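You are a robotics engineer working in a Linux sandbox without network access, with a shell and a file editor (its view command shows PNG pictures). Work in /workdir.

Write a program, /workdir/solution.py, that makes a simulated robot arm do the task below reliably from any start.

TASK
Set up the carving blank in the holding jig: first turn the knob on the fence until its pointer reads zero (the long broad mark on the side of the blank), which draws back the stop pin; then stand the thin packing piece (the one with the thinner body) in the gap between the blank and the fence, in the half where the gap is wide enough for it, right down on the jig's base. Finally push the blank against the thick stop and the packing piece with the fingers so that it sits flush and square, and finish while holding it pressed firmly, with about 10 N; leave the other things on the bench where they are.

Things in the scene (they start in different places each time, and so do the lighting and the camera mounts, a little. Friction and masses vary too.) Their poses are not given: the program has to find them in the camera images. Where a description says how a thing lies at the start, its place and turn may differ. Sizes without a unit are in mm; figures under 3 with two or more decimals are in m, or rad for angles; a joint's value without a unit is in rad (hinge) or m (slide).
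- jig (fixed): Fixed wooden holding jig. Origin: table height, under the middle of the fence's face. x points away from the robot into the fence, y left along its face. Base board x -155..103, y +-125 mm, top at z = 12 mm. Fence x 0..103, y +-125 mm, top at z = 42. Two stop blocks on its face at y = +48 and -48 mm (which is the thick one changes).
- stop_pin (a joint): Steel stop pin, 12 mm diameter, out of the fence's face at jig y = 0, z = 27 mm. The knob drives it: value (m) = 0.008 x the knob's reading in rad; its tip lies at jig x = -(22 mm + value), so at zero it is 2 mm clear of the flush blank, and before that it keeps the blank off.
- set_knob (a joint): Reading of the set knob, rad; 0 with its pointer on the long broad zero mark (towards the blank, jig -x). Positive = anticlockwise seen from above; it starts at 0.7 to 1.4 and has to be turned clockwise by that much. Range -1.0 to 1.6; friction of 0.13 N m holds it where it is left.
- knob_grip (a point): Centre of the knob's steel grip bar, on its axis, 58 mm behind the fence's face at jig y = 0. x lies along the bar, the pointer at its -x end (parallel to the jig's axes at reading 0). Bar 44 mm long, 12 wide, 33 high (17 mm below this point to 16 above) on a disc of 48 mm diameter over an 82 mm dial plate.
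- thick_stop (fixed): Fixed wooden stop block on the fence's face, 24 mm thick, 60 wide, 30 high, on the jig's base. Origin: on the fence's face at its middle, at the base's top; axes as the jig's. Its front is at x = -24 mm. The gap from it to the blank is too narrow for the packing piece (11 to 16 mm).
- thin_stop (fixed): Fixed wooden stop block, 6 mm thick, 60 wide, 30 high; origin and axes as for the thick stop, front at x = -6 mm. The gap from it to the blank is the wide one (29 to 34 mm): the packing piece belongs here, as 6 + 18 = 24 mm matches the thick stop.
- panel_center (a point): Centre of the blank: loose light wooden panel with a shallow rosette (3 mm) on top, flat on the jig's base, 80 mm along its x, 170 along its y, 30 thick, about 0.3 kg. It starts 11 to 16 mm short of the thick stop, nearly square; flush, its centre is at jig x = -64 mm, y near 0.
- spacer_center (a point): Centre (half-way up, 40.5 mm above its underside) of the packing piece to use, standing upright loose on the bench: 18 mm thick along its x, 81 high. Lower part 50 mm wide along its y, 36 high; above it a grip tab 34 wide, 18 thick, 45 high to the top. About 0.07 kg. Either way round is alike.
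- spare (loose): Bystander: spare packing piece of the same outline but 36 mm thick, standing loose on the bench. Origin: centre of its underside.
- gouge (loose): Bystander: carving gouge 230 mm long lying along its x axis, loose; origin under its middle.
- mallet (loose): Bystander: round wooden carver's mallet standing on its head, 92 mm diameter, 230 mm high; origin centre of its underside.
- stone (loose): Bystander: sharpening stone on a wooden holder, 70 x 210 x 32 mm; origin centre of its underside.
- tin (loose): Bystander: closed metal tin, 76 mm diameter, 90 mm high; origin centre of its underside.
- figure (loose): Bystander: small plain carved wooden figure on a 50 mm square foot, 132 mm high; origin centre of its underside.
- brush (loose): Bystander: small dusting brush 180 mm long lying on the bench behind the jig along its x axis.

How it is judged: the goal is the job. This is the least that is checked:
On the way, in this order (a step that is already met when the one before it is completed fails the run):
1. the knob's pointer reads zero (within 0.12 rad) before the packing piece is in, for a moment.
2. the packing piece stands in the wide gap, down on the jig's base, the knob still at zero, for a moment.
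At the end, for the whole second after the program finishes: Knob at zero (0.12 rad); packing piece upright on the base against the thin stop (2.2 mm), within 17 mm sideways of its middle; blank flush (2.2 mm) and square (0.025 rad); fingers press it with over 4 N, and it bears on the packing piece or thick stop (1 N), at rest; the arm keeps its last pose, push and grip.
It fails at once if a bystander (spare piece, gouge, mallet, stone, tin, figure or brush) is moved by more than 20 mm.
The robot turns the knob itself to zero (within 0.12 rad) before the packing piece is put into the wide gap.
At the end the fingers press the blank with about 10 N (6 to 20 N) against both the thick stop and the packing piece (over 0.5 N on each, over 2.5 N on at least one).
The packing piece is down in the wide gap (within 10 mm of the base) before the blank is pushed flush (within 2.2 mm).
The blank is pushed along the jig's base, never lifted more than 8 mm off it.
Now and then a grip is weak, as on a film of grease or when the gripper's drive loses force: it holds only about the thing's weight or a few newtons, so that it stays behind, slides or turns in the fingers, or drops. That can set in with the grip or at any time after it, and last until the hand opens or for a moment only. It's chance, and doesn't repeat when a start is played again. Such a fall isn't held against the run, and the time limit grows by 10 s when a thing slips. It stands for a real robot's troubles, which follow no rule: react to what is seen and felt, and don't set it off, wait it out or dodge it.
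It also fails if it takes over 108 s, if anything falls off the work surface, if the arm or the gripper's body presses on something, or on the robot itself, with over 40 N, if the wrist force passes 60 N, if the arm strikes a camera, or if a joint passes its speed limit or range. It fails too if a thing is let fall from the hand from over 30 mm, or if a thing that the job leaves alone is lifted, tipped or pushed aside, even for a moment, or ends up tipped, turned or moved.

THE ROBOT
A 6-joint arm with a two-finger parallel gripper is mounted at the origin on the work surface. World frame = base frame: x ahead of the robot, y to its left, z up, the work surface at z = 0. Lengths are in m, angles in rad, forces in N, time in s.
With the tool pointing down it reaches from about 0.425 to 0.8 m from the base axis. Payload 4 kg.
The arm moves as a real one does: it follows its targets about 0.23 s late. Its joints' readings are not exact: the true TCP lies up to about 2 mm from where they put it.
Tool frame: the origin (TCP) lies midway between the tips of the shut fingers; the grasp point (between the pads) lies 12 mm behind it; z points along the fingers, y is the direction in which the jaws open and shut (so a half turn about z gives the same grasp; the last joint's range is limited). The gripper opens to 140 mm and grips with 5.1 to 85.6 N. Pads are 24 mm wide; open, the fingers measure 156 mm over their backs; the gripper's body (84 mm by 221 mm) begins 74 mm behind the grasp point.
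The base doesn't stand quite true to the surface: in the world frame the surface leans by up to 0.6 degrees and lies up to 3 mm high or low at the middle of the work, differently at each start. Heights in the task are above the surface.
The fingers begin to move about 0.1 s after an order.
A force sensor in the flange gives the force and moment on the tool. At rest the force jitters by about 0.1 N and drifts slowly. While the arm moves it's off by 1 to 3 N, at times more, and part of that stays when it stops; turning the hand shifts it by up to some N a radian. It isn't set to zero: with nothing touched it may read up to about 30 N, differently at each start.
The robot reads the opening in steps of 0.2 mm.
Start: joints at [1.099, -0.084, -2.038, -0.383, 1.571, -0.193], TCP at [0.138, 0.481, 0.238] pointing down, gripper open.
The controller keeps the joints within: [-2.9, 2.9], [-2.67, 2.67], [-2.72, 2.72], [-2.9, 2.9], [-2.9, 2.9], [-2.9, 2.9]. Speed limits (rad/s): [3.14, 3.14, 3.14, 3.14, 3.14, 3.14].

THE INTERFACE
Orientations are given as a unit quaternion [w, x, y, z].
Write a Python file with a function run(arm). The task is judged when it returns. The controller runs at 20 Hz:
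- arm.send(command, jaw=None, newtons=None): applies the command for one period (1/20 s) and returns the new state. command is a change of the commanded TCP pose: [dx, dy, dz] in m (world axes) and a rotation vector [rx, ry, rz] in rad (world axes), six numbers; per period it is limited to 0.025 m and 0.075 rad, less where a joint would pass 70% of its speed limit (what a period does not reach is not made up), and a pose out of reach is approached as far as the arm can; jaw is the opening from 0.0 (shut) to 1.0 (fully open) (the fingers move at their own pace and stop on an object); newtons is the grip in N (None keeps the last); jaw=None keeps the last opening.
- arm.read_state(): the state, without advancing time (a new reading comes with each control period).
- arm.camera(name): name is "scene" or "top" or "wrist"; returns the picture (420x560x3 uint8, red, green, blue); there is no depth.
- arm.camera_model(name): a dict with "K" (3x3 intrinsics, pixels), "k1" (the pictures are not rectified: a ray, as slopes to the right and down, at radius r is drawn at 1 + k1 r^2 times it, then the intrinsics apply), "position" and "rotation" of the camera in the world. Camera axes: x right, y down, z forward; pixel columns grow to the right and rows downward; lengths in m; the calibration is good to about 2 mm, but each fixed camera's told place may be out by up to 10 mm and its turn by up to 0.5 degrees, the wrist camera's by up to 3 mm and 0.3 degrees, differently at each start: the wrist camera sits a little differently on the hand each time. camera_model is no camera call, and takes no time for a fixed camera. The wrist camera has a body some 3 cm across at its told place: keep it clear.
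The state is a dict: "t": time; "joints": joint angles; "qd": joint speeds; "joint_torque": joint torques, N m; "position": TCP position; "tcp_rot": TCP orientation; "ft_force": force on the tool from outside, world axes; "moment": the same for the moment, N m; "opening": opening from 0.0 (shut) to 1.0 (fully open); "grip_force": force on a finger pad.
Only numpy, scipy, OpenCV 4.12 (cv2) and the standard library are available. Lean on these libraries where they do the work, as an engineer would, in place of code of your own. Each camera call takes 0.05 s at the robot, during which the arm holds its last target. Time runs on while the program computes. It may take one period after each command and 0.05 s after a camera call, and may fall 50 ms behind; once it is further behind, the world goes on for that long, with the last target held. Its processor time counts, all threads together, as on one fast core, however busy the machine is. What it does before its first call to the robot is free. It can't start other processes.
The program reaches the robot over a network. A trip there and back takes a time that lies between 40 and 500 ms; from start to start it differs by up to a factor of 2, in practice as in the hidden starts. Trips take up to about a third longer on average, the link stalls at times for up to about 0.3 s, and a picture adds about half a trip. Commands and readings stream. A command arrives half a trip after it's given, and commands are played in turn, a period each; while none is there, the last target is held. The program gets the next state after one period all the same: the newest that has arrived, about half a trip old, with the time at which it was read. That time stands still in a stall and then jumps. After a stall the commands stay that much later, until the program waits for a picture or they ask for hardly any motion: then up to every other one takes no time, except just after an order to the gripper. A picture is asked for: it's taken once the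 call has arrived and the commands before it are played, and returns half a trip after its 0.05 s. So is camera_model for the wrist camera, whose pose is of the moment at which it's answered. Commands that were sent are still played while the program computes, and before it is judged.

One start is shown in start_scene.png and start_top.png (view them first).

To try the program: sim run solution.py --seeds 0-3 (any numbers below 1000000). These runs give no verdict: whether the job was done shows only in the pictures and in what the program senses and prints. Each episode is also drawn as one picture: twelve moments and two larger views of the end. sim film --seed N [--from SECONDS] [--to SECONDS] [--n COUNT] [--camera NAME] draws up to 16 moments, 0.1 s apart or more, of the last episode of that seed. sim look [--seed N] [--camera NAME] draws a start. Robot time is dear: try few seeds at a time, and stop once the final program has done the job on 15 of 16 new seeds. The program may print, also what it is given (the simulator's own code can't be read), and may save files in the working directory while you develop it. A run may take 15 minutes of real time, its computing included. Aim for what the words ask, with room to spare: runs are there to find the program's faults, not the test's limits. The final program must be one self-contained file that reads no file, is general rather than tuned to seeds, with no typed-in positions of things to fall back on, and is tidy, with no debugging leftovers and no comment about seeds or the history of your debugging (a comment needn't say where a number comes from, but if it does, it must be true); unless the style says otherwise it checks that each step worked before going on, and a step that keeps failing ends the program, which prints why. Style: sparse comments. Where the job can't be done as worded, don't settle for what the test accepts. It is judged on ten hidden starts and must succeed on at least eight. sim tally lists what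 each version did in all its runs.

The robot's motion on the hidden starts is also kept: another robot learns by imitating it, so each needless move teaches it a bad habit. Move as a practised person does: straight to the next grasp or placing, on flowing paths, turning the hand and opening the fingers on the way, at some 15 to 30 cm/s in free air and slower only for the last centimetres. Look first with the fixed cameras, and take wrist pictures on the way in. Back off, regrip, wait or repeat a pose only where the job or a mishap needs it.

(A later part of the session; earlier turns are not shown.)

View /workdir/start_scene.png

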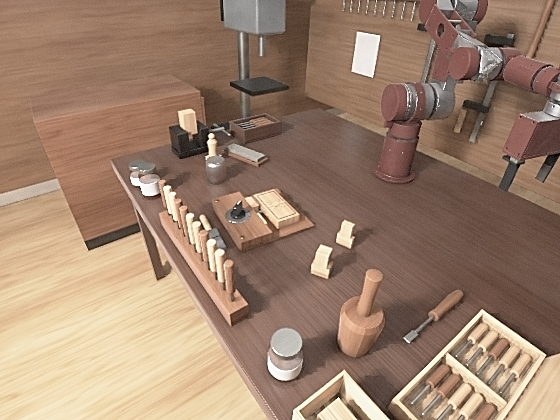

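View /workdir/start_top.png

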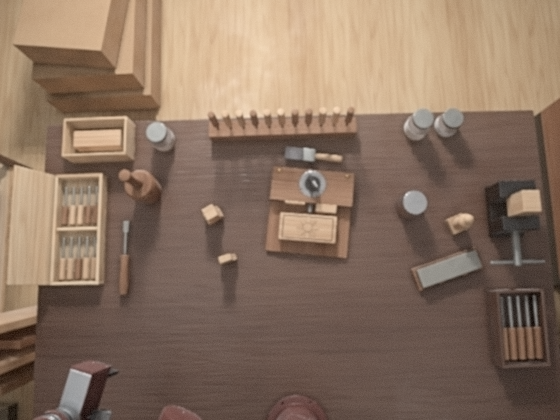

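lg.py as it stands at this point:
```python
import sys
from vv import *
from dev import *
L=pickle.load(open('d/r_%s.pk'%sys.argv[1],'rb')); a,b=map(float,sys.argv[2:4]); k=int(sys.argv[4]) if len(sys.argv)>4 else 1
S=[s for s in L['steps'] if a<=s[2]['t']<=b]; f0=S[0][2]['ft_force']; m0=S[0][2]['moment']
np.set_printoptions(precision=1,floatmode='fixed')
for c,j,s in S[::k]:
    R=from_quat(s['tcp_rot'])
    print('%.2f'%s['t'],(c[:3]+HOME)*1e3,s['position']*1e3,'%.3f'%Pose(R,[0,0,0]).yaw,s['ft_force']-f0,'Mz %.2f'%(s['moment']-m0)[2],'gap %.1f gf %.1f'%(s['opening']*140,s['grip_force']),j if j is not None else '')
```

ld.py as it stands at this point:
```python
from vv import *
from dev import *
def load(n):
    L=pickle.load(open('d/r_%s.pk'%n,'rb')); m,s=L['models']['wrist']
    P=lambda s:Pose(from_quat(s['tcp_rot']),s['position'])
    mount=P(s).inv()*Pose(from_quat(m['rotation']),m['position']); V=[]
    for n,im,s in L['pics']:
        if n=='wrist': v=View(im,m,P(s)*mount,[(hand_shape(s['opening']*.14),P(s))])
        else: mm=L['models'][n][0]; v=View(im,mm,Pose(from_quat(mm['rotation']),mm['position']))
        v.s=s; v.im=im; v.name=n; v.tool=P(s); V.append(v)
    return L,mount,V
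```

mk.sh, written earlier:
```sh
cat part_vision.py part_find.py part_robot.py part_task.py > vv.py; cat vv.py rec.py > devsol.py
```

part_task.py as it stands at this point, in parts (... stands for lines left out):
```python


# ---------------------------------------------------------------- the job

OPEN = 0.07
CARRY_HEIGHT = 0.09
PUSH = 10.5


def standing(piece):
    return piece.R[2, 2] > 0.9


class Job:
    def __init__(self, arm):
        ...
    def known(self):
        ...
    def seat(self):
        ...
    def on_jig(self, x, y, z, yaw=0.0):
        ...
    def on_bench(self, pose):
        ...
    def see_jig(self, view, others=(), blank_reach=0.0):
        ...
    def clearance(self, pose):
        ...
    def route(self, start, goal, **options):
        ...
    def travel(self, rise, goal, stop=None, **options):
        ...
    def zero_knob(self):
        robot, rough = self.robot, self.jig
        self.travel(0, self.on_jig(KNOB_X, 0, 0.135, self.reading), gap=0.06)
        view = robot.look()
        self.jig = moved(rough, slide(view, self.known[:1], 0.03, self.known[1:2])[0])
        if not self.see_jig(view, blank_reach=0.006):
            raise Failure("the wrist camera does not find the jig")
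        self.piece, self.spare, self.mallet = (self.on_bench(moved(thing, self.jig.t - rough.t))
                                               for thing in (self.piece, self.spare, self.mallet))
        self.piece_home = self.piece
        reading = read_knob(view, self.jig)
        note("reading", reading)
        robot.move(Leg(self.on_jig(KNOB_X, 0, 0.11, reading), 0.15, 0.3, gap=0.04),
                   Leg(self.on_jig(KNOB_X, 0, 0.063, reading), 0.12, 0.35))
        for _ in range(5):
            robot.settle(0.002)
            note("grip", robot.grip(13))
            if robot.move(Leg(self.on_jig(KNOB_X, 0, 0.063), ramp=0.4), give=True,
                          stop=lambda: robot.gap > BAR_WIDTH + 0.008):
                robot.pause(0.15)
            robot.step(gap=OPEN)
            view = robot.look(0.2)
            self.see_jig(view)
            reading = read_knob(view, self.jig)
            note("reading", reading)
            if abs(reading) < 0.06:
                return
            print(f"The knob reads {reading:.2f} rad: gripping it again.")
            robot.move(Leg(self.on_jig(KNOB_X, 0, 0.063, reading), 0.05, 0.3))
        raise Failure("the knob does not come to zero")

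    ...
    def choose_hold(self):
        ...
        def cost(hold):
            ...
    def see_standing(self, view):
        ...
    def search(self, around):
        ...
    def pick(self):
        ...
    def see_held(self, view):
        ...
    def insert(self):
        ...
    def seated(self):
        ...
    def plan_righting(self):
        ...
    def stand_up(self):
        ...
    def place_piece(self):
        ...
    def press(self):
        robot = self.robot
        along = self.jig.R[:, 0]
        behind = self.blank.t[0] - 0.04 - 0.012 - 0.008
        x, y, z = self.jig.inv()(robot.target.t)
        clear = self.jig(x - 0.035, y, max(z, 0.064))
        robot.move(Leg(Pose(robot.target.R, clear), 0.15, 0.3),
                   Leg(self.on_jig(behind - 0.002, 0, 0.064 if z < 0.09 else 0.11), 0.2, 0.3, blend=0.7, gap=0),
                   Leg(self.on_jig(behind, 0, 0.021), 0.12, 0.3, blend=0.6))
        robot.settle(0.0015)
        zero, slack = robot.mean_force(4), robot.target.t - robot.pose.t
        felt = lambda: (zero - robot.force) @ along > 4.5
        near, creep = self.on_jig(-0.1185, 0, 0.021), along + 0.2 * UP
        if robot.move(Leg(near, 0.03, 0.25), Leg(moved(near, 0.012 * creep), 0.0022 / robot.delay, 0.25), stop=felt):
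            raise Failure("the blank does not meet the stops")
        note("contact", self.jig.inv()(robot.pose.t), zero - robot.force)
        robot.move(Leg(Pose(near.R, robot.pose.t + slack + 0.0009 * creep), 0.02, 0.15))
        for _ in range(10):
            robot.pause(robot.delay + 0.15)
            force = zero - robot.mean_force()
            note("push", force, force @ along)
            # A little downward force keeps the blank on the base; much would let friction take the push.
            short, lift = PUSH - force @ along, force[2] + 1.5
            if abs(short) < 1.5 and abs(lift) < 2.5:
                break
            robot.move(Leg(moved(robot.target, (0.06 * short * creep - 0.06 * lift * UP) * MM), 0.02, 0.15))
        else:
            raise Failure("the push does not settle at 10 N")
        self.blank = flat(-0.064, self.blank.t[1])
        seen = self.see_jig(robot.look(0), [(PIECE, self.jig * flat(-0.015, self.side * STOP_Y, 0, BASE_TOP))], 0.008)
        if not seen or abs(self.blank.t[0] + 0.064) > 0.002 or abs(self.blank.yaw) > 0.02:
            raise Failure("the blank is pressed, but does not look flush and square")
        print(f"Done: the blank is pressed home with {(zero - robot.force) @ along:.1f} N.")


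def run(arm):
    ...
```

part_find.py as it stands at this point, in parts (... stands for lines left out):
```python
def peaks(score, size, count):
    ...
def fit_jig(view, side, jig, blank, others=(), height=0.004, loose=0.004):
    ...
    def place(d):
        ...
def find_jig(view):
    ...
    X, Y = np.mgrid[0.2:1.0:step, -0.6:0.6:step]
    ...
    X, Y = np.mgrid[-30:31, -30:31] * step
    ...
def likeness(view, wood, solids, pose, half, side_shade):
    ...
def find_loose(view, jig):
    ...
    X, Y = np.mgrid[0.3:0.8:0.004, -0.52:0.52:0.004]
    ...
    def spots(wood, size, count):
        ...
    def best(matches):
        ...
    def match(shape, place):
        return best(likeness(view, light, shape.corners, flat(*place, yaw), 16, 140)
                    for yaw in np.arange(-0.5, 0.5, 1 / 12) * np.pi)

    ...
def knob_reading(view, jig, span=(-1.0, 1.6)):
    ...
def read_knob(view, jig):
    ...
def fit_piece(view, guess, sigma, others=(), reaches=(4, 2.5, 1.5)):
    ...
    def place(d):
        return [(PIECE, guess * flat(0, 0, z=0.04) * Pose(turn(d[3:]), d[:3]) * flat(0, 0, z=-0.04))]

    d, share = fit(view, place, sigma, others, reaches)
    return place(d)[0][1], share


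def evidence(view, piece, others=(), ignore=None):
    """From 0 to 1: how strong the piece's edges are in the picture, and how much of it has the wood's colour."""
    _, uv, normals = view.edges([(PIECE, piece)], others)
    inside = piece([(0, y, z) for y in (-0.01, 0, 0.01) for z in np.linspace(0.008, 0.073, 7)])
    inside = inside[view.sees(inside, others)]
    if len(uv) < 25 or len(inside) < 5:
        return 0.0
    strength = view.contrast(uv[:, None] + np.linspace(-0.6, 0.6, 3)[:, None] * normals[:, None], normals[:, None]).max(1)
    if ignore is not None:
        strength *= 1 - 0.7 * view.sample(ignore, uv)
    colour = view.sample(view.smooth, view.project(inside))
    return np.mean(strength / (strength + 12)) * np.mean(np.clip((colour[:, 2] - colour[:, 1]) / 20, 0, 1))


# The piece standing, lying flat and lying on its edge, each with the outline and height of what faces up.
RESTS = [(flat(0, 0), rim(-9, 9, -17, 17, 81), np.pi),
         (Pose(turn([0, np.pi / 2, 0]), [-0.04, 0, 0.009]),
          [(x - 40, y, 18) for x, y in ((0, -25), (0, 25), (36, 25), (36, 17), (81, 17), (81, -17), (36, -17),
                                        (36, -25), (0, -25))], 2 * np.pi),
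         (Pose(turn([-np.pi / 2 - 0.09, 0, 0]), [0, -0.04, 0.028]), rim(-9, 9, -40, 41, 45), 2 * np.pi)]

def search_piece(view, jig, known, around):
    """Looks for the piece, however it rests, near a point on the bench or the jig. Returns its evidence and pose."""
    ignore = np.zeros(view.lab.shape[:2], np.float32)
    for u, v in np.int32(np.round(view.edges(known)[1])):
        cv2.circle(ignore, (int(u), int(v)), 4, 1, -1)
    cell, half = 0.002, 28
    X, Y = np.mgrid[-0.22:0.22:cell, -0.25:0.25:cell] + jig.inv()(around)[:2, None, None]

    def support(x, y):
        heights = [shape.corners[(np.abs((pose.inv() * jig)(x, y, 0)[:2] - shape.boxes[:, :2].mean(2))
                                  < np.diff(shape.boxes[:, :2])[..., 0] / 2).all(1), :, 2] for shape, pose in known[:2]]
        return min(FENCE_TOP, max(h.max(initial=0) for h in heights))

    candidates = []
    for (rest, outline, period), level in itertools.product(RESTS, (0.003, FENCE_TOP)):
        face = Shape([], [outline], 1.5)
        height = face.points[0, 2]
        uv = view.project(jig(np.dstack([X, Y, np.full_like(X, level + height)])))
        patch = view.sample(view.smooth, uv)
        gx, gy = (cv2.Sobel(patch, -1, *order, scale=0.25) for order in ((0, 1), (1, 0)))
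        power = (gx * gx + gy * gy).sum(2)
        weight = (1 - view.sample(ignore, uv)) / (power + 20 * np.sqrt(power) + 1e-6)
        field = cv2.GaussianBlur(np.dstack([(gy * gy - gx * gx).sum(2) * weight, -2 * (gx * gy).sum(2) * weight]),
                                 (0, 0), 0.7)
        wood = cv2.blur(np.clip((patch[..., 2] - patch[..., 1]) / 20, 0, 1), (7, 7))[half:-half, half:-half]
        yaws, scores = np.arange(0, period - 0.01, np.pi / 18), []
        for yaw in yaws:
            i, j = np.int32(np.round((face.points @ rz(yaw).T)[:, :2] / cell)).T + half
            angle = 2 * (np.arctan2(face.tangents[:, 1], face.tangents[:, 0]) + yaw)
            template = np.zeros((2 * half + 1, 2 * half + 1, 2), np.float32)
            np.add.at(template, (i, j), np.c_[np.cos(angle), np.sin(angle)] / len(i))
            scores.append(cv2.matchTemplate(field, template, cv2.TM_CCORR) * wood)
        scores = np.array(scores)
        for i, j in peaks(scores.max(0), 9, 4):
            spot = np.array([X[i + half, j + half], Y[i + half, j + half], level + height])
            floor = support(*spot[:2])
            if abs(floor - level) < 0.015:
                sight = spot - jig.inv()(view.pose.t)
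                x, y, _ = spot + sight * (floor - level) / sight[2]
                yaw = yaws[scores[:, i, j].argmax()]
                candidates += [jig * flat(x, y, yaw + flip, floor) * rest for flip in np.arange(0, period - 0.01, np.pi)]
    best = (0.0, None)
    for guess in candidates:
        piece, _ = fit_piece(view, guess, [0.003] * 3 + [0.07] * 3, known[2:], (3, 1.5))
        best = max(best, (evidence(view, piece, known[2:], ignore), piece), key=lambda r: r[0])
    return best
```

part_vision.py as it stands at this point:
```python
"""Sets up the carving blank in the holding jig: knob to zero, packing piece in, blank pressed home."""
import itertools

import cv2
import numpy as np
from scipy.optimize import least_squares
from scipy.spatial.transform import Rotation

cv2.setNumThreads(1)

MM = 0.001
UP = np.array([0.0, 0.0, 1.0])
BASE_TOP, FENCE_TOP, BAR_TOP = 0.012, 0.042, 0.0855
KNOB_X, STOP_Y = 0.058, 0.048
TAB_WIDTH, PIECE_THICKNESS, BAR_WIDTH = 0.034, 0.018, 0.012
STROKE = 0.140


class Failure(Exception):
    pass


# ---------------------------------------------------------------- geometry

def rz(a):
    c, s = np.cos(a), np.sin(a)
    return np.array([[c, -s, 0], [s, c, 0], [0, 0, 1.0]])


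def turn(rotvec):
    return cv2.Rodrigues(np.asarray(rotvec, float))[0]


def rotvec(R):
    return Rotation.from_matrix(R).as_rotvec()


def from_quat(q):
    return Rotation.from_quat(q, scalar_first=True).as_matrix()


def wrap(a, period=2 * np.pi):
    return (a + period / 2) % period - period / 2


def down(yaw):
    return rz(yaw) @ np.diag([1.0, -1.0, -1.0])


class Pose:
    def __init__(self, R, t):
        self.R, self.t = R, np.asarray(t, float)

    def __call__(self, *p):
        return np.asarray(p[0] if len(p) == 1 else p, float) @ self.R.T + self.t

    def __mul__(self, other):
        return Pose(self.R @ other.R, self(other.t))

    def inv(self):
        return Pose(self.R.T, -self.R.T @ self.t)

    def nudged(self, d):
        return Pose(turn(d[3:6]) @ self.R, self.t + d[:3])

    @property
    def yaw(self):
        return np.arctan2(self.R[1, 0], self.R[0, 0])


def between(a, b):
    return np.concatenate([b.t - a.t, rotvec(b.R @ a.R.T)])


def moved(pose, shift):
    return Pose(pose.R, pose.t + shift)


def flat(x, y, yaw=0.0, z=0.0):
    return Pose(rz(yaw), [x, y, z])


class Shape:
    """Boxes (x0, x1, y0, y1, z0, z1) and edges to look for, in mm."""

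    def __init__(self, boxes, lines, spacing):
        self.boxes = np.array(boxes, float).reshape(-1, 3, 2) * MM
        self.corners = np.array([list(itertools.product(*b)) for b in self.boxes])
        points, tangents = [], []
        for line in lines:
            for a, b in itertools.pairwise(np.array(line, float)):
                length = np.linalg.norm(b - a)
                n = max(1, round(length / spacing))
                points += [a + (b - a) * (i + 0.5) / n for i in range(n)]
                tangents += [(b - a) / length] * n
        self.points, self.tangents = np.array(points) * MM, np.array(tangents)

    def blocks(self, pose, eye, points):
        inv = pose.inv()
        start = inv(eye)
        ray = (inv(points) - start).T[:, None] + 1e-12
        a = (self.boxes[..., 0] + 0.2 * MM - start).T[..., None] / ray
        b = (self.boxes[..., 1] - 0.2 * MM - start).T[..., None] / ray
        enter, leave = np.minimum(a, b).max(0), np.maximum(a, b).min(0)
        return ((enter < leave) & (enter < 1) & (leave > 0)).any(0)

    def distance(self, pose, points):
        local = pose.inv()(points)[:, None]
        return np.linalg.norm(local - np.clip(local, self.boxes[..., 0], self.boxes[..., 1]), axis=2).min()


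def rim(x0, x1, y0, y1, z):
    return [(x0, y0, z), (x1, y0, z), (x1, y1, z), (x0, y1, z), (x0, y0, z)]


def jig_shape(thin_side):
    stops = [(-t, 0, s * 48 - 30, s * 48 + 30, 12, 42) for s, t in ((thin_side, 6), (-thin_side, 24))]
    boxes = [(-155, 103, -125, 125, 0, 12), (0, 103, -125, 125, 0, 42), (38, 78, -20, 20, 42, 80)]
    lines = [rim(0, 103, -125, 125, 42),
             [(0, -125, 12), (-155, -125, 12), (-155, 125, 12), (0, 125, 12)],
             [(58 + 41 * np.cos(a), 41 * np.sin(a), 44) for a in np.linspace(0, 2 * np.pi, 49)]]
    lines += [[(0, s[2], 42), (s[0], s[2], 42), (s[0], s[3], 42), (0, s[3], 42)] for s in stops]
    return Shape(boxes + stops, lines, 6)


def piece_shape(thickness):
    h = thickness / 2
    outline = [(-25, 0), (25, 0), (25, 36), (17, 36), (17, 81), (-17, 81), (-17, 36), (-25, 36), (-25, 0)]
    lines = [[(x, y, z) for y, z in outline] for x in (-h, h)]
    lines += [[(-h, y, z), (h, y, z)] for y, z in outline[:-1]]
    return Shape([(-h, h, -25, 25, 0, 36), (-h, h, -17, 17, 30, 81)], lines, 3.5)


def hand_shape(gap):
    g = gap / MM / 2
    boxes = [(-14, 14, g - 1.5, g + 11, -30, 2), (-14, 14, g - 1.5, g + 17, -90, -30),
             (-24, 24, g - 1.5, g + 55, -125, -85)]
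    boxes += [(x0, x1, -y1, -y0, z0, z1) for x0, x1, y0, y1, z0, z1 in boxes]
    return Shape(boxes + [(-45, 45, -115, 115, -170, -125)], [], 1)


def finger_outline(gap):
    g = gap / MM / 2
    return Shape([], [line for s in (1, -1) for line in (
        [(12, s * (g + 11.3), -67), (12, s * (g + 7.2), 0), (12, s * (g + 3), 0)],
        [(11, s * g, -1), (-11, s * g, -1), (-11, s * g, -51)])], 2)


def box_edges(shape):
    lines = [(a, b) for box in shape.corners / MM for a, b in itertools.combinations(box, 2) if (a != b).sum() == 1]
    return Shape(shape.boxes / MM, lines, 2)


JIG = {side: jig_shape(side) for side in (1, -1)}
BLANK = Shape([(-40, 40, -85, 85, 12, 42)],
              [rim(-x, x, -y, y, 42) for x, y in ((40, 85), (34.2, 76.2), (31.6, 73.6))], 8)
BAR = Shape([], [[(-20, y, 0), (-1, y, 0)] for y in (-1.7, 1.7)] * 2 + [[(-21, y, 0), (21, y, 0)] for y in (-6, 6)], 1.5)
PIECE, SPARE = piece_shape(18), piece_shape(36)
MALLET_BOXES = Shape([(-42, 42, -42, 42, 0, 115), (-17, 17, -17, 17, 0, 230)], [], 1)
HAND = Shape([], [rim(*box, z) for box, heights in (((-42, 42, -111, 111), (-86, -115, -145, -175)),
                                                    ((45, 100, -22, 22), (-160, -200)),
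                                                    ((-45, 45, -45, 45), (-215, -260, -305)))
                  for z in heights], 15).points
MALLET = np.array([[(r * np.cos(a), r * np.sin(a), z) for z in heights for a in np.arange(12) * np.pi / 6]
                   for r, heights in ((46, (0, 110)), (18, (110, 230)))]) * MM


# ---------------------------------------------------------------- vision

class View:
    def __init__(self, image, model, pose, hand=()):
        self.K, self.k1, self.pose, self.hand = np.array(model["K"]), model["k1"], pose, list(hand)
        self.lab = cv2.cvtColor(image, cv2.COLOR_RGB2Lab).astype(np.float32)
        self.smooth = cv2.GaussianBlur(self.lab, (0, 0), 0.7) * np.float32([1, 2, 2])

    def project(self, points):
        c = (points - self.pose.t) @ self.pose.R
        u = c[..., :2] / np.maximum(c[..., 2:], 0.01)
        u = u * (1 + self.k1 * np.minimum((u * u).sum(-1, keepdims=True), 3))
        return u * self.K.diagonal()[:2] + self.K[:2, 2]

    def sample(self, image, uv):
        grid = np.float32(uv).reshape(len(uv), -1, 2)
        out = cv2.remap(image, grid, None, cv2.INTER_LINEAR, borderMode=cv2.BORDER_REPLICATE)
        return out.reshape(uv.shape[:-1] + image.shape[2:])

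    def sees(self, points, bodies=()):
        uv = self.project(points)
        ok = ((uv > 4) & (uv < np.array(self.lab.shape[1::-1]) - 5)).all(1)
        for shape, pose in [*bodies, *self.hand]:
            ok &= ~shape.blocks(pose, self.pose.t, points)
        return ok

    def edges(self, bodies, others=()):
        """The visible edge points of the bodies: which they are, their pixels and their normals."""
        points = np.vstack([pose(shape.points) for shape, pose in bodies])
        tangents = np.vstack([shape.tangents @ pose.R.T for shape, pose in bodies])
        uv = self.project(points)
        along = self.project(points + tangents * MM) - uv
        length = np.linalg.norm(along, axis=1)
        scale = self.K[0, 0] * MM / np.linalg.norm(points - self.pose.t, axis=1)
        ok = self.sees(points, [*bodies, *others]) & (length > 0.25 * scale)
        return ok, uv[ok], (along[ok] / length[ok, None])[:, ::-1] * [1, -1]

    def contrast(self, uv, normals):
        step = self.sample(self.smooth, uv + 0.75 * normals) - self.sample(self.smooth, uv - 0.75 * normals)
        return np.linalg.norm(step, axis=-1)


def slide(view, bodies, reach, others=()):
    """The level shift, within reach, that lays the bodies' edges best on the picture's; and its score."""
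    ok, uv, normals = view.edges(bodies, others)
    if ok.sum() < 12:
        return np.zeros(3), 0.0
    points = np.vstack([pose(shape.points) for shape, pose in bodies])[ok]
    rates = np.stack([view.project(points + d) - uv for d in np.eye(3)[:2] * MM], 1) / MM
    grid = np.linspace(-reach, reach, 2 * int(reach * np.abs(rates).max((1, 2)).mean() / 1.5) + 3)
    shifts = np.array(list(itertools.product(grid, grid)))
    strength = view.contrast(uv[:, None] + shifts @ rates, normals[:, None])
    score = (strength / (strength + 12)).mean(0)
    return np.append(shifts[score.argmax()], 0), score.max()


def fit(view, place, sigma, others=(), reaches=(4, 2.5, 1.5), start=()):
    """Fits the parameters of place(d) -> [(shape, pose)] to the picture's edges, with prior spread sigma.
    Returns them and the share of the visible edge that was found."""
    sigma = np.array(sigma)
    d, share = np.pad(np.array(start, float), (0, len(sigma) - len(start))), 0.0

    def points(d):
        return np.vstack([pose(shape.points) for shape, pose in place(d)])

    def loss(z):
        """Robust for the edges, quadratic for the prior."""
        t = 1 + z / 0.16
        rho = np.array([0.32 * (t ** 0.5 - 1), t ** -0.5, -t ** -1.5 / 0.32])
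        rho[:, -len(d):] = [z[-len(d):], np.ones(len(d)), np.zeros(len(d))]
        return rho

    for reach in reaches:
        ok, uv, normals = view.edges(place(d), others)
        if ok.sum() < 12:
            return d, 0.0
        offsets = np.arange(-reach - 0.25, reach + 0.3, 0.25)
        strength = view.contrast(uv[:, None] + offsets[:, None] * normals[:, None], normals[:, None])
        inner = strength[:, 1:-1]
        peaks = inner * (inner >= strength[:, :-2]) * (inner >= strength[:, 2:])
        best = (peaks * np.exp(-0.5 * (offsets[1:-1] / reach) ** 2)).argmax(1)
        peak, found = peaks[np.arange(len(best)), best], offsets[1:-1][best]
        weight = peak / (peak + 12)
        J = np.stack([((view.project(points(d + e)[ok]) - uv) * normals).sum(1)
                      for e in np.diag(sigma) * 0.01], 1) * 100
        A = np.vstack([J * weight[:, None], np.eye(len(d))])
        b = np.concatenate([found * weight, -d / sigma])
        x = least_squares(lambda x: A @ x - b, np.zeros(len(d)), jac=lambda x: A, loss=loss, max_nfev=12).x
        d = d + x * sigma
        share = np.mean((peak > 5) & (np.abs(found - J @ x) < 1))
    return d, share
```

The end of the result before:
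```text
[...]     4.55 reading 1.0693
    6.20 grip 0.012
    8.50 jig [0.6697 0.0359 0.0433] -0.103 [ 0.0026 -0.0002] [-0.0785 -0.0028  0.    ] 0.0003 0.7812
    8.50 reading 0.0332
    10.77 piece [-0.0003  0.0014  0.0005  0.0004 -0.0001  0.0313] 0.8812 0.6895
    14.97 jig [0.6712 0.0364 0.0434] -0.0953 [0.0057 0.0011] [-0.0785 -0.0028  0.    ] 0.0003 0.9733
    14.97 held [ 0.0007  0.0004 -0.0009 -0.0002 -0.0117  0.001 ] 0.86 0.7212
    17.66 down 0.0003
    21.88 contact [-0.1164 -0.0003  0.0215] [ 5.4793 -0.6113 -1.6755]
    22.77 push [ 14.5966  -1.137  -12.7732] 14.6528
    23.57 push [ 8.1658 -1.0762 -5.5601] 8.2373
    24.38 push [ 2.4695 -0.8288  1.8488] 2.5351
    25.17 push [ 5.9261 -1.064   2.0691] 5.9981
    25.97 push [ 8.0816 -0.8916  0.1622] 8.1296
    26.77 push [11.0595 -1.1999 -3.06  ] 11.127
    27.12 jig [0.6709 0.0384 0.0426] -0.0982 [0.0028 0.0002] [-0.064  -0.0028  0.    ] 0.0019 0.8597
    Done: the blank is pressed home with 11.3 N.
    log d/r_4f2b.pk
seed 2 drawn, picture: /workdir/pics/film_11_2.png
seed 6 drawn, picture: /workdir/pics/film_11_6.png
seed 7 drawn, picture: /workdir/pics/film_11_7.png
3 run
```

```bash
cd /workdir; python3 lg.py 19b2 24.0 33.2 2; python3 -c "
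from ld import *
o=[]
for n in ('19b2','4f2b'):
  L,m,V=load(n); o+=[V[2].im[...,::-1],V[3].im[...,::-1],V[-1].im[...,::-1]]; print(V[3].s['opening']*140)
sheet(o,3)"
```

View /workdir/m.png

```text
24.03 [440.1 -99.9  24.2] [ 432.0 -100.1   24.9] -0.039 [0.0 0.0 0.0] Mz 0.00 gap 0.5 gf 0.0 
24.11 [ 443.0 -100.0   24.2] [ 432.0 -100.1   24.9] -0.039 [ 0.2  0.1 -0.0] Mz 0.00 gap 0.5 gf 0.0 
24.23 [ 445.9 -100.1   24.2] [432.1 -99.9  24.7] -0.039 [-0.5 -0.3 -0.2] Mz -0.00 gap 0.5 gf 0.0 
24.32 [ 448.8 -100.2   24.1] [ 433.6 -100.0   24.7] -0.039 [ 0.1  0.3 -0.4] Mz 0.01 gap 0.5 gf 0.0 
24.43 [ 451.6 -100.3   24.2] [ 436.9 -100.2   24.7] -0.039 [-0.4 -0.2 -0.8] Mz -0.00 gap 0.5 gf 0.0 
24.53 [ 452.2 -100.3   24.3] [ 439.8 -100.3   24.7] -0.039 [-0.4  0.2 -0.4] Mz -0.01 gap 0.5 gf 0.0 
24.62 [ 452.0 -100.3   24.4] [ 442.0 -100.4   24.6] -0.039 [-1.1  1.0  0.5] Mz -0.01 gap 0.5 gf 0.5 
24.73 [ 452.6 -100.3   24.5] [ 445.4 -100.5   24.6] -0.039 [-1.5  0.5  0.5] Mz -0.02 gap 0.5 gf 0.4 
24.83 [ 453.1 -100.4   24.6] [ 448.2 -100.6   24.5] -0.039 [-1.3  0.2 -0.1] Mz -0.01 gap 0.5 gf 0.4 
24.93 [ 453.6 -100.4   24.7] [ 450.3 -100.6   24.5] -0.039 [-0.3 -0.1 -0.4] Mz -0.02 gap 0.5 gf 0.5 
25.03 [ 454.1 -100.4   24.8] [ 451.1 -100.6   24.5] -0.039 [-1.0  0.2 -1.1] Mz -0.02 gap 0.5 gf 0.3 
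25.13 [ 454.6 -100.4   24.9] [ 451.7 -100.6   24.6] -0.039 [-0.5  0.6 -0.9] Mz -0.02 gap 0.5 gf 0.3 
25.21 [ 455.2 -100.4   25.0] [ 452.2 -100.7   24.8] -0.039 [-0.5  0.5 -0.5] Mz -0.01 gap 0.5 gf 0.3 
25.32 [ 455.7 -100.5   25.1] [ 452.9 -100.7   25.0] -0.039 [-1.0  0.2 -0.7] Mz -0.02 gap 0.5 gf 0.3 
25.43 [ 456.2 -100.5   25.2] [ 453.5 -100.8   25.1] -0.039 [-0.7  0.9 -0.9] Mz -0.03 gap 0.5 gf 0.3 
25.52 [ 456.7 -100.5   25.3] [ 453.9 -100.9   25.2] -0.039 [-0.9 -0.1 -1.5] Mz -0.04 gap 0.5 gf 0.6 
25.62 [ 457.2 -100.5   25.4] [ 453.9 -100.9   25.1] -0.039 [-7.6  1.5  5.5] Mz -0.04 gap 0.5 gf 3.9 
25.73 [ 454.9 -100.4   24.6] [ 453.9 -100.9   25.1] -0.039 [-13.7   3.4  11.3] Mz -0.02 gap 0.5 gf 7.0 
25.82 [ 453.5 -100.3   24.1] [ 453.9 -101.0   25.1] -0.039 [-18.8   4.6  16.6] Mz -0.02 gap 0.5 gf 9.7 
25.90 [ 454.4 -100.4   24.5] [ 453.9 -101.0   25.1] -0.038 [-22.8   5.9  20.6] Mz -0.02 gap 0.5 gf 11.6 
26.01 [ 454.4 -100.4   24.5] [ 453.9 -101.0   25.1] -0.038 [-28.4   7.4  26.2] Mz -0.01 gap 0.5 gf 14.5 
26.13 [ 454.4 -100.4   24.5] [ 453.9 -101.0   25.1] -0.038 [-27.3   6.7  25.5] Mz -0.01 gap 0.5 gf 13.9 
26.23 [ 454.4 -100.4   24.5] [ 453.9 -101.0   25.1] -0.039 [-17.4   3.5  16.0] Mz -0.03 gap 0.5 gf 8.8 
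26.33 [ 454.4 -100.4   24.5] [ 453.9 -101.0   25.1] -0.038 [-13.9   2.9  13.0] Mz -0.04 gap 0.5 gf 7.1 
26.43 [ 454.4 -100.4   24.5] [ 453.9 -101.0   25.1] -0.038 [-14.0   2.8  13.0] Mz -0.03 gap 0.5 gf 7.0 
26.53 [ 454.4 -100.4   24.5] [ 453.9 -101.0   25.1] -0.038 [-13.9   2.9  13.1] Mz -0.03 gap 0.5 gf 7.1 
26.63 [ 454.1 -100.3   25.5] [ 453.9 -101.0   25.1] -0.038 [-14.0   2.8  13.3] Mz -0.03 gap 0.5 gf 7.1 
26.73 [ 454.2 -100.3   25.1] [ 453.9 -101.0   25.1] -0.038 [-13.9   2.6  13.0] Mz -0.04 gap 0.5 gf 7.1 
26.81 [ 454.2 -100.3   25.1] [ 453.9 -101.0   25.1] -0.038 [-14.0   2.7  13.1] Mz -0.02 gap 0.5 gf 7.1 
26.92 [ 454.2 -100.3   25.1] [ 453.9 -101.0   25.1] -0.038 [-13.8   2.9  12.8] Mz -0.04 gap 0.5 gf 7.1 
27.03 [ 454.2 -100.3   25.1] [ 453.9 -101.0   25.1] -0.039 [-9.9  1.0  7.8] Mz -0.02 gap 0.5 gf 4.9 
27.12 [ 454.2 -100.3   25.1] [ 453.9 -100.9   25.1] -0.039 [-7.3  0.3  4.6] Mz -0.04 gap 0.5 gf 3.7 
27.23 [ 454.2 -100.3   25.1] [ 453.9 -101.0   25.1] -0.039 [-7.4  0.4  4.6] Mz -0.03 gap 0.5 gf 3.7 
27.33 [ 454.2 -100.3   25.1] [ 453.9 -100.9   25.1] -0.039 [-7.0  0.4  4.8] Mz -0.04 gap 0.5 gf 3.7 
27.43 [ 454.5 -100.4   25.5] [ 453.9 -100.9   25.1] -0.039 [-7.2  0.6  4.6] Mz -0.04 gap 0.5 gf 3.7 
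27.53 [ 454.4 -100.4   25.3] [ 453.9 -101.0   25.1] -0.039 [-7.3  0.2  4.8] Mz -0.04 gap 0.5 gf 3.7 
27.63 [ 454.4 -100.4   25.3] [ 453.9 -100.9   25.1] -0.039 [-7.3  0.5  5.1] Mz -0.03 gap 0.5 gf 3.7 
27.73 [ 454.4 -100.4   25.3] [ 453.9 -100.9   25.1] -0.039 [-7.1  0.6  5.1] Mz -0.06 gap 0.5 gf 3.7 
27.83 [ 454.4 -100.4   25.3] [ 453.9 -100.9   25.1] -0.039 [-5.8 -0.4  3.4] Mz -0.04 gap 0.5 gf 2.8 
27.93 [ 454.4 -100.4   25.3] [ 453.9 -100.9   25.1] -0.039 [-4.4 -0.8  1.8] Mz -0.05 gap 0.5 gf 2.2 
28.02 [ 454.4 -100.4   25.3] [ 453.8 -100.9   25.1] -0.039 [-3.9 -1.3  0.7] Mz -0.05 gap 0.5 gf 1.9 
28.13 [ 454.4 -100.4   25.3] [ 453.9 -100.7   25.2] -0.039 [-3.9 -1.1 -0.9] Mz -0.04 gap 0.5 gf 1.8 
28.23 [ 455.1 -100.4   25.3] [ 453.9 -100.6   25.2] -0.039 [-3.8 -1.2 -1.9] Mz -0.04 gap 0.5 gf 1.8 
28.32 [ 454.8 -100.4   25.3] [ 453.9 -100.5   25.2] -0.039 [-3.7 -1.3 -2.1] Mz -0.06 gap 0.5 gf 1.9 
28.43 [ 454.8 -100.4   25.3] [ 453.9 -100.5   25.3] -0.039 [-4.0 -0.8 -2.1] Mz -0.04 gap 0.5 gf 2.0 
28.53 [ 454.8 -100.4   25.3] [ 453.9 -100.5   25.3] -0.039 [-4.4 -0.9 -2.1] Mz -0.05 gap 0.5 gf 2.1 
28.63 [ 454.8 -100.4   25.3] [ 453.9 -100.5   25.3] -0.039 [-5.7 -0.3 -2.1] Mz -0.03 gap 0.5 gf 2.9 
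28.73 [ 454.8 -100.4   25.3] [ 453.9 -100.5   25.2] -0.039 [-6.6 -0.2 -2.5] Mz -0.03 gap 0.5 gf 3.3 
28.80 [ 454.8 -100.4   25.3] [ 453.9 -100.5   25.2] -0.039 [-6.6  0.1 -2.2] Mz -0.02 gap 0.5 gf 3.3 
28.93 [ 454.8 -100.4   25.3] [ 453.9 -100.5   25.2] -0.039 [-6.8  0.2 -2.2] Mz -0.04 gap 0.5 gf 3.3 
29.02 [ 455.2 -100.4   25.0] [ 453.9 -100.5   25.2] -0.039 [-6.7  0.2 -1.9] Mz -0.04 gap 0.5 gf 3.3 
29.13 [ 455.0 -100.4   25.1] [ 453.9 -100.5   25.2] -0.039 [-6.6  0.1 -2.0] Mz -0.04 gap 0.5 gf 3.3 
29.23 [ 455.0 -100.4   25.1] [ 453.9 -100.5   25.2] -0.039 [-6.7 -0.2 -1.9] Mz -0.05 gap 0.5 gf 3.3 
29.33 [ 455.0 -100.4   25.1] [ 453.9 -100.5   25.2] -0.039 [-6.9  0.1 -2.2] Mz -0.03 gap 0.5 gf 3.3 
29.43 [ 455.0 -100.4   25.1] [ 453.9 -100.5   25.2] -0.039 [-7.6  0.4 -1.8] Mz -0.04 gap 0.5 gf 3.8 
29.52 [ 455.0 -100.4   25.1] [ 453.9 -100.6   25.2] -0.039 [-8.1  0.5 -1.6] Mz -0.02 gap 0.5 gf 4.1 
29.62 [ 455.0 -100.4   25.1] [ 453.9 -100.5   25.2] -0.039 [-8.2  0.6 -1.8] Mz -0.02 gap 0.5 gf 4.1 
29.73 [ 455.0 -100.4   25.1] [ 453.9 -100.6   25.2] -0.039 [-8.3  0.6 -1.6] Mz -0.03 gap 0.5 gf 4.1 
29.80 [ 455.3 -100.4   24.9] [ 453.9 -100.5   25.2] -0.039 [-8.3  0.4 -1.8] Mz -0.02 gap 0.5 gf 4.1 
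29.93 [ 455.2 -100.4   25.0] [ 453.9 -100.5   25.2] -0.039 [-8.2  0.6 -2.0] Mz -0.03 gap 0.5 gf 4.1 
30.02 [ 455.2 -100.4   25.0] [ 453.9 -100.6   25.2] -0.039 [-8.1  0.7 -1.6] Mz -0.03 gap 0.5 gf 4.1 
30.13 [ 455.2 -100.4   25.0] [ 453.9 -100.6   25.2] -0.039 [-8.2  0.7 -1.8] Mz -0.04 gap 0.5 gf 4.2 
30.23 [ 455.2 -100.4   25.0] [ 453.9 -100.6   25.2] -0.038 [-11.1   1.7   2.4] Mz -0.03 gap 0.5 gf 5.6 
30.33 [ 455.2 -100.4   25.0] [ 453.9 -100.6   25.2] -0.038 [-12.4   2.0   4.5] Mz -0.02 gap 0.5 gf 6.3 
30.43 [ 455.2 -100.4   25.0] [ 453.9 -100.6   25.2] -0.038 [-12.6   2.2   4.3] Mz -0.01 gap 0.5 gf 6.4 
30.52 [ 455.2 -100.4   25.0] [ 453.9 -100.6   25.2] -0.038 [-13.0   1.9   4.8] Mz -0.01 gap 0.5 gf 6.4 
30.63 [ 454.9 -100.4   25.2] [ 453.9 -100.6   25.2] -0.038 [-12.8   1.7   4.5] Mz -0.01 gap 0.5 gf 6.4 
30.70 [ 455.0 -100.4   25.1] [ 453.9 -100.6   25.2] -0.038 [-12.7   2.0   4.6] Mz -0.02 gap 0.5 gf 6.4 
30.83 [ 455.0 -100.4   25.1] [ 453.9 -100.6   25.2] -0.038 [-12.8   2.1   4.5] Mz -0.02 gap 0.5 gf 6.4 
30.84 [ 455.0 -100.4   25.1] [ 453.9 -100.6   25.2] -0.038 [-12.4   2.2   4.2] Mz -0.01 gap 0.5 gf 6.4 
31.03 [ 455.0 -100.4   25.1] [ 453.9 -100.6   25.2] -0.038 [-12.6   2.1   4.4] Mz -0.01 gap 0.5 gf 6.4 
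31.12 [ 455.0 -100.4   25.1] [ 453.9 -100.6   25.2] -0.038 [-13.0   2.1   4.5] Mz -0.01 gap 0.5 gf 6.4 
31.23 [ 455.0 -100.4   25.1] [ 453.9 -100.6   25.2] -0.038 [-12.7   2.1   4.3] Mz -0.02 gap 0.5 gf 6.4 
31.32 [ 455.0 -100.4   25.1] [ 453.9 -100.6   25.2] -0.038 [-12.7   2.0   4.4] Mz -0.02 gap 0.5 gf 6.4 
31.40 [ 454.8 -100.4   25.4] [ 453.9 -100.6   25.2] -0.038 [-12.5   2.2   4.4] Mz -0.02 gap 0.5 gf 6.4 
31.53 [ 454.9 -100.4   25.3] [ 453.9 -100.6   25.2] -0.038 [-12.8   2.1   4.5] Mz -0.02 gap 0.5 gf 6.4 
31.62 [ 454.9 -100.4   25.3] [ 453.9 -100.6   25.2] -0.038 [-13.0   1.9   4.5] Mz -0.03 gap 0.5 gf 6.4 
31.73 [ 454.9 -100.4   25.3] [ 453.9 -100.6   25.2] -0.038 [-13.0   1.9   4.5] Mz -0.01 gap 0.5 gf 6.4 
31.83 [ 454.9 -100.4   25.3] [ 453.9 -100.6   25.2] -0.038 [-13.0   2.3   4.1] Mz -0.01 gap 0.5 gf 6.4 
31.93 [ 454.9 -100.4   25.3] [ 453.9 -100.6   25.2] -0.038 [-12.7   2.2   4.5] Mz -0.02 gap 0.5 gf 6.4 
32.02 [ 454.9 -100.4   25.3] [ 453.9 -100.6   25.2] -0.038 [-12.7   1.7   4.3] Mz -0.02 gap 0.5 gf 6.4 
32.12 [ 454.9 -100.4   25.3] [ 453.9 -100.6   25.2] -0.038 [-12.9   2.1   4.3] Mz -0.02 gap 0.5 gf 6.4 
32.23 [ 454.7 -100.4   25.5] [ 453.9 -100.6   25.2] -0.038 [-12.6   1.9   4.7] Mz -0.02 gap 0.5 gf 6.4 
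32.30 [ 454.8 -100.4   25.4] [ 453.9 -100.6   25.2] -0.038 [-12.8   2.2   4.6] Mz -0.02 gap 0.5 gf 6.4 
32.42 [ 454.8 -100.4   25.4] [ 453.9 -100.6   25.2] -0.038 [-12.8   2.1   4.4] Mz -0.03 gap 0.5 gf 6.4 
32.52 [ 454.8 -100.4   25.4] [ 453.9 -100.6   25.2] -0.038 [-12.4   2.1   4.5] Mz -0.01 gap 0.5 gf 6.4 
32.62 [ 454.8 -100.4   25.4] [ 453.9 -100.6   25.2] -0.038 [-11.5   1.6   2.5] Mz -0.03 gap 0.5 gf 5.7 
32.73 [ 454.8 -100.4   25.4] [ 453.9 -100.6   25.2] -0.039 [-10.0   1.3   0.7] Mz -0.02 gap 0.5 gf 5.0 
32.83 [ 454.8 -100.4   25.4] [ 453.9 -100.6   25.2] -0.039 [-9.6  1.2  0.4] Mz -0.03 gap 0.5 gf 4.9 
32.92 [ 454.8 -100.4   25.4] [ 453.9 -100.6   25.2] -0.039 [-9.7  1.2  0.3] Mz -0.04 gap 0.5 gf 4.9 
68.25573116901609
64.906735013527
```

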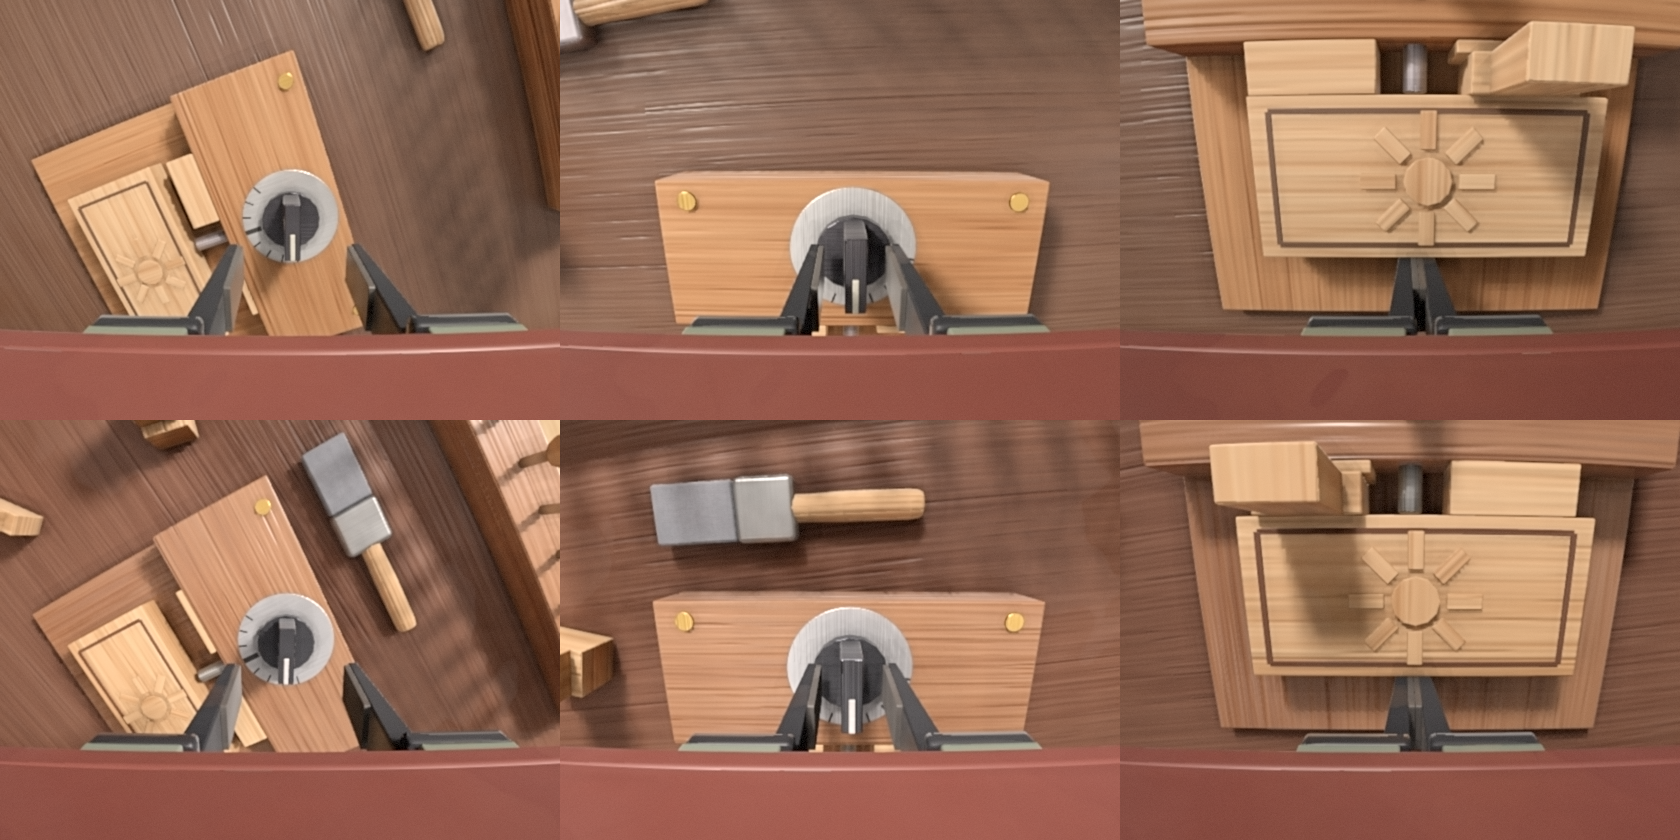

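```bash
cd /workdir; cat > ed.py <<'E'
def sub(s,a,b):
    assert a in s,a
    return s.replace(a,b)
def cut(s,a,b,new):
    i=s.index(a); j=s.index(b,i); return s[:i]+new+s[j:]
E
python3 - <<'E'
from ed import *
s=open('part_task.py').read()
s=sub(s,"zero, slack = robot.mean_force(4), robot.target.t - robot.pose.t","zero = robot.mean_force(4)")
s=cut(s,"        felt = lambda: (zero - robot.force) @ along > 4","        self.blank = flat(-0.064",'''        # The arm gives upwards under a level load, so a rising creep is what keeps the force level.
        near, creep = self.on_jig(-0.118, 0, 0.021), along + 0.7 * UP
        if robot.move(Leg(near, 0.03, 0.25), Leg(moved(near, 0.009 * creep), 0.0012 / robot.delay, 0.25),
                      stop=lambda: (zero - robot.force) @ along > 4.5):
            raise Failure("the blank does not meet the stops")
        note("contact", self.jig.inv()(robot.pose.t), zero - robot.force)
        for _ in range(12):
            robot.pause(robot.delay + 0.1)
            force = zero - robot.mean_force()
            note("push", force, force @ along)
            short = PUSH - force @ along
            if abs(short) < 1.7 and -7 < force[2] < 2.5:
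                break
            slope = np.clip(0.7 - 0.1 * (force[2] + 1.5) * np.sign(short), 0.1, 1.3)
            nudge = 0.1 * short * (along + slope * UP) if abs(short) >= 1.7 else -0.25 * np.sign(force[2]) * UP
            robot.move(Leg(moved(robot.target, nudge * MM), 0.02, 0.15))
        else:
            if not 7 < force @ along < 16:
                raise Failure("the push does not settle at 10 N")
''')
s=sub(s,'''            view = robot.look(0.2)
            self.see_jig(view)
            reading = read_knob(view, self.jig)''','''            reading = read_knob(robot.look(0.25), self.jig)''')
s=sub(s,"PUSH = 10.5","PUSH = 10.3")
open('part_task.py','w').write(s)

s=open('part_find.py').read()
s=cut(s,"def evidence","# The piece standing",'''def evidence(view, piece, others=(), explained=None):
    """From 0 to 1: how plainly the piece's edges run in the picture, and how much of it has the wood's colour."""
    _, uv, normals = view.edges([(PIECE, piece)], others)
    inside = piece([(0, y, z) for y in (-0.01, 0, 0.01) for z in np.linspace(0.008, 0.073, 7)])
    inside = inside[view.sees(inside, others)]
    if len(uv) < 25 or len(inside) < 5:
        return 0.0
    normals = normals[:, None]
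    at = uv[:, None] + np.linspace(-0.6, 0.6, 3)[:, None] * normals
    strength = np.maximum(view.contrast(at, normals) - view.contrast(at, normals[..., ::-1] * [1, -1]), 0).max(1)
    weight = np.ones(len(uv)) if explained is None else 1 - view.sample(explained, uv)
    edges = (weight * strength / (strength + 8)).sum() / (0.7 * weight.sum() + 0.3 * len(uv))
    colour = view.sample(view.smooth, view.project(inside))
    return edges * np.mean(np.clip((colour[:, 2] - colour[:, 1]) / 20, 0, 1))


''')
s=cut(s,"    ignore = np.zeros","    cell, half",'''    explained = np.zeros(view.lab.shape[:2], np.float32)
    marks = [(box_edges(shape), pose) for shape, pose in known] + known[:2]
    for u, v in np.int32(np.round(view.edges(marks)[1])):
        cv2.circle(explained, (int(u), int(v)), 2, 1, -1)
''')
s=s.replace("view.sample(ignore, uv)","view.sample(explained, uv)")
s=cut(s,"    best = (0.0, None)","    return best",'''    best = (0.0, None)
    for guess in candidates:
        piece, _ = fit_piece(view, guess, [0.003] * 3 + [0.07] * 3, known, (3, 1.5))
        core = piece(PIECE.points * [0.3, 0.7, 0.85] + [0, 0, 0.006])
        if min(shape.distance(pose, core) for shape, pose in known) > 0:
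            best = max(best, (evidence(view, piece, known, explained), piece), key=lambda r: r[0])
''')
open('part_find.py','w').write(s)
s=open('part_vision.py').read()
s=sub(s,"(38, 78, -20, 20, 42, 80)]","(36, 80, -7, 7, 42, 85),\n             (38, 78, -20, 20, 42, 52), (-22, 0, -6, 6, 21, 33)]")
s=sub(s,"(34.2, 76.2), (31.6, 73.6))], 8)","(34.2, 76.2), (31.6, 73.6))], 8)")
open('part_vision.py','w').write(s)
E
cat > drop.sh <<'E'
# usage: drop.sh "[periods,...]" seeds
sh mk.sh; sed "s/^DROPS = \[\]/DROPS = $1/" devsol.py > devdrop.py; sim run devdrop.py --seeds $2 | grep -v -E ' (mount|top|reading|grip) '
E
sh drop.sh "[22,36]" 8; sh drop.sh "[40,14]" 9;
```

```text
seed 8: stopped at 58.75 s: the force at the wrist passed 60 N (58.75 s, 2.36 s of it while the program computed)
  peaks (forces smoothed over 0.04 s; joint_speed as a share of its limit): {'wrist_N': 61.05, 'joint_speed': 0.62}
  printed:
    4.42 jig [0.6247 0.0164 0.0426] 0.1288 [-0.0038  0.0007] [-0.0788 -0.0036  0.    ] 0.0146 0.9777
    10.52 piece [-0.0036 -0.0002 -0.0001 -0.0014  0.0011  0.0752] 0.8532 0.6764
    13.42 INJECTED DROP [0.497  0.2271 0.1349]
    The packing piece is not where it should be: looking for it.
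    15.84 jig [0.6229 0.0183 0.0415] 0.1282 [-0.0022  0.0047] [-0.0785 -0.0038  0.    ] 0.0148 0.9594
    16.34 search 0.4999 (array([0.5148, 0.1544, 0.0285]), array([-0.0511, -0.9937, -0.0994]))
    19.10 fallen [0.5152 0.1508 0.0329] [-0.0654 -0.9862 -0.1519] 0.4949
    The packing piece is not where it should be: looking for it.
    22.02 jig [0.6251 0.0188 0.0424] 0.1275 [-0.0007  0.0044] [-0.0784 -0.004   0.    ] 0.0142 0.9204
    22.56 search 0.6304 (array([0.5194, 0.1481, 0.0299]), array([-0.0048, -0.9937, -0.112 ]))
    25.28 fallen [0.5194 0.1514 0.0335] [-0.0272 -0.9881 -0.1516] 0.6373
    35.48 stand 0.0023
    39.20 piece [ 0.0016  0.0027 -0.0002 -0.0012 -0.001  -0.0003] 0.8283 0.6556
    42.67 INJECTED DROP [0.5379 0.0675 0.1363]
    43.14 jig [0.6233 0.0179 0.0414] 0.1287 [-0.0021  0.0041] [-0.0784 -0.004   0.    ] 0.0142 0.9667
    43.14 held [ 0.0018  0.0004 -0.0022  0.0072 -0.052  -0.    ] 0.6333 0.6893
    43.31 slid? [-0.0008  0.     -0.0107 -0.0005 -0.0063 -0.0004] 0.7237
    43.91 down None
    The packing piece is not where it should be: looking for it.
    45.27 jig [0.6229 0.0183 0.0418] 0.1283 [-0.0013  0.0035] [-0.0784 -0.0038  0.    ] 0.0141 0.9569
    45.62 search 0.58 (array([0.5499, 0.0524, 0.0441]), array([-0.99  ,  0.0065,  0.141 ]))
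    46.99 fallen [0.5561 0.054  0.044 ] [-0.9918 -0.0134  0.1273] 0.5949
    The packing piece is not where it should be: looking for it.
    54.17 jig [0.6232 0.0187 0.0421] 0.1286 [-0.0027  0.0035] [-0.0783 -0.0039  0.    ] 0.0152 0.9552
    54.71 search 0.5891 (array([0.5414, 0.0535, 0.0137]), array([-0.031 ,  0.0747,  0.9967]))
    58.66 contact [-0.1167  0.0001  0.0253] [ 25.5236  -2.206  -26.5632]
    log d/r_86df.pk
seed 8 drawn, picture: /workdir/pics/film_12_8.png
1 run
seed 9: stopped at 51.57 s: the force at the wrist passed 60 N (51.57 s, 5.38 s of it while the program computed)
  peaks (forces smoothed over 0.04 s; joint_speed as a share of its limit): {'wrist_N': 61.71, 'joint_speed': 0.68}
  printed:
    5.34 jig [ 0.6794 -0.1365  0.0422] 0.1244 [-0.001   0.0039] [-0.0789 -0.0057  0.    ] 0.0232 0.9709
    13.00 piece [-0.0035 -0.0013 -0.0012 -0.002   0.0024  0.0811] 0.9151 0.6621
    16.85 INJECTED DROP [0.5332 0.0563 0.1353]
    The packing piece is not where it should be: looking for it.
    19.40 jig [ 0.6796 -0.1357  0.042 ] 0.123 [-0.0018  0.0029] [-0.0788 -0.0058  0.    ] 0.0232 0.969
    20.25 search 0.3568 (array([ 0.6029, -0.0955,  0.0116]), array([-0.0035,  0.0217,  0.9998]))
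    21.82 jig [ 0.678  -0.1355  0.041 ] 0.1235 [-0.0024  0.0044] [-0.0785 -0.0057  0.    ] 0.0234 0.9777
    22.27 search 0.5734 (array([ 0.6021, -0.1345,  0.0095]), array([-0.0106, -0.0174,  0.9998]))
    23.81 piece [ 0.0094 -0.0093  0.0003 -0.0001 -0.0018 -0.0527] 0.3176 0.2627
    The packing piece is not where it should be: looking for it.
    25.27 jig [ 0.6793 -0.1359  0.0419] 0.1218 [-0.0011  0.0045] [-0.0788 -0.0058  0.    ] 0.0232 0.9694
    25.75 search 0.3576 (array([ 0.6949, -0.1697,  0.0507]), array([-0.9998,  0.0093,  0.0166]))
    27.36 jig [ 0.6777 -0.1354  0.0411] 0.1224 [-0.0021  0.0047] [-0.0786 -0.0056  0.    ] 0.0239 0.9775
    27.86 search 0.6346 (array([ 0.602 , -0.1393,  0.0094]), array([-0.0189, -0.0085,  0.9998]))
    29.51 piece [ 0.0092 -0.0045  0.001  -0.0005 -0.0021 -0.0781] 0.3293 0.261
    The packing piece is not where it should be: looking for it.
    30.96 jig [ 0.6792 -0.1359  0.0418] 0.1224 [-0.0023  0.0052] [-0.0788 -0.0057  0.    ] 0.0227 0.9721
    31.45 search 0.3013 (array([ 0.6275, -0.1539,  0.0694]), array([ 0.0301, -0.996 , -0.0838]))
    33.08 jig [ 0.6776 -0.1356  0.0411] 0.1225 [-0.002   0.0045] [-0.0786 -0.0056  0.    ] 0.024 0.9843
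    33.53 search 0.6979 (array([ 0.5971, -0.1132,  0.0091]), array([-0.0116, -0.0194,  0.9997]))
    35.23 piece [-0.0105  0.0126  0.0007 -0.0013 -0.0018 -0.0868] 0.3789 0.3419
    The packing piece is not where it should be: looking for it.
    36.74 jig [ 0.6795 -0.1358  0.0421] 0.1229 [-0.0017  0.0033] [-0.0788 -0.0057  0.    ] 0.0214 0.9764
    37.21 search 0.3469 (array([ 0.5819, -0.0515,  0.0205]), array([-1.    , -0.0027,  0.0052]))
    38.81 jig [ 0.6779 -0.1355  0.0409] 0.1228 [-0.0023  0.0051] [-0.0785 -0.0056  0.    ] 0.0239 0.9854
    39.39 search 0.6834 (array([ 0.5966, -0.1093,  0.009 ]), array([-0.0128, -0.0011,  0.9999]))
    41.05 piece [-0.011   0.0154  0.0008 -0.0009 -0.0016 -0.0014] 0.4948 0.3209
    The packing piece is not where it should be: looking for it.
    42.50 jig [ 0.6795 -0.1359  0.0422] 0.1227 [-0.0012  0.0026] [-0.0787 -0.0058  0.    ] 0.0211 0.9668
    42.97 search 0.3624 (array([ 0.5928, -0.0703,  0.069 ]), array([-0.0076, -0.9963, -0.0857]))
    44.82 fallen [ 0.5922 -0.0748  0.0682] [-0.0034 -0.9969 -0.079 ] 0.4947
    The packing piece is not where it should be: looking for it.
    46.66 jig [ 0.6803 -0.135   0.0431] 0.1235 [-0.0043  0.0028] [-0.0784 -0.006   0.    ] 0.0235 0.9667
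    47.17 search 0.4937 (array([ 0.5963, -0.0941,  0.0102]), array([0.0086, 0.0119, 0.9999]))
    51.42 contact [-0.1176 -0.0034  0.0204] [11.0126 -2.9611 -8.6696]
    log d/r_bf84.pk
seed 9 drawn, picture: /workdir/pics/film_13_9.png
1 run
```

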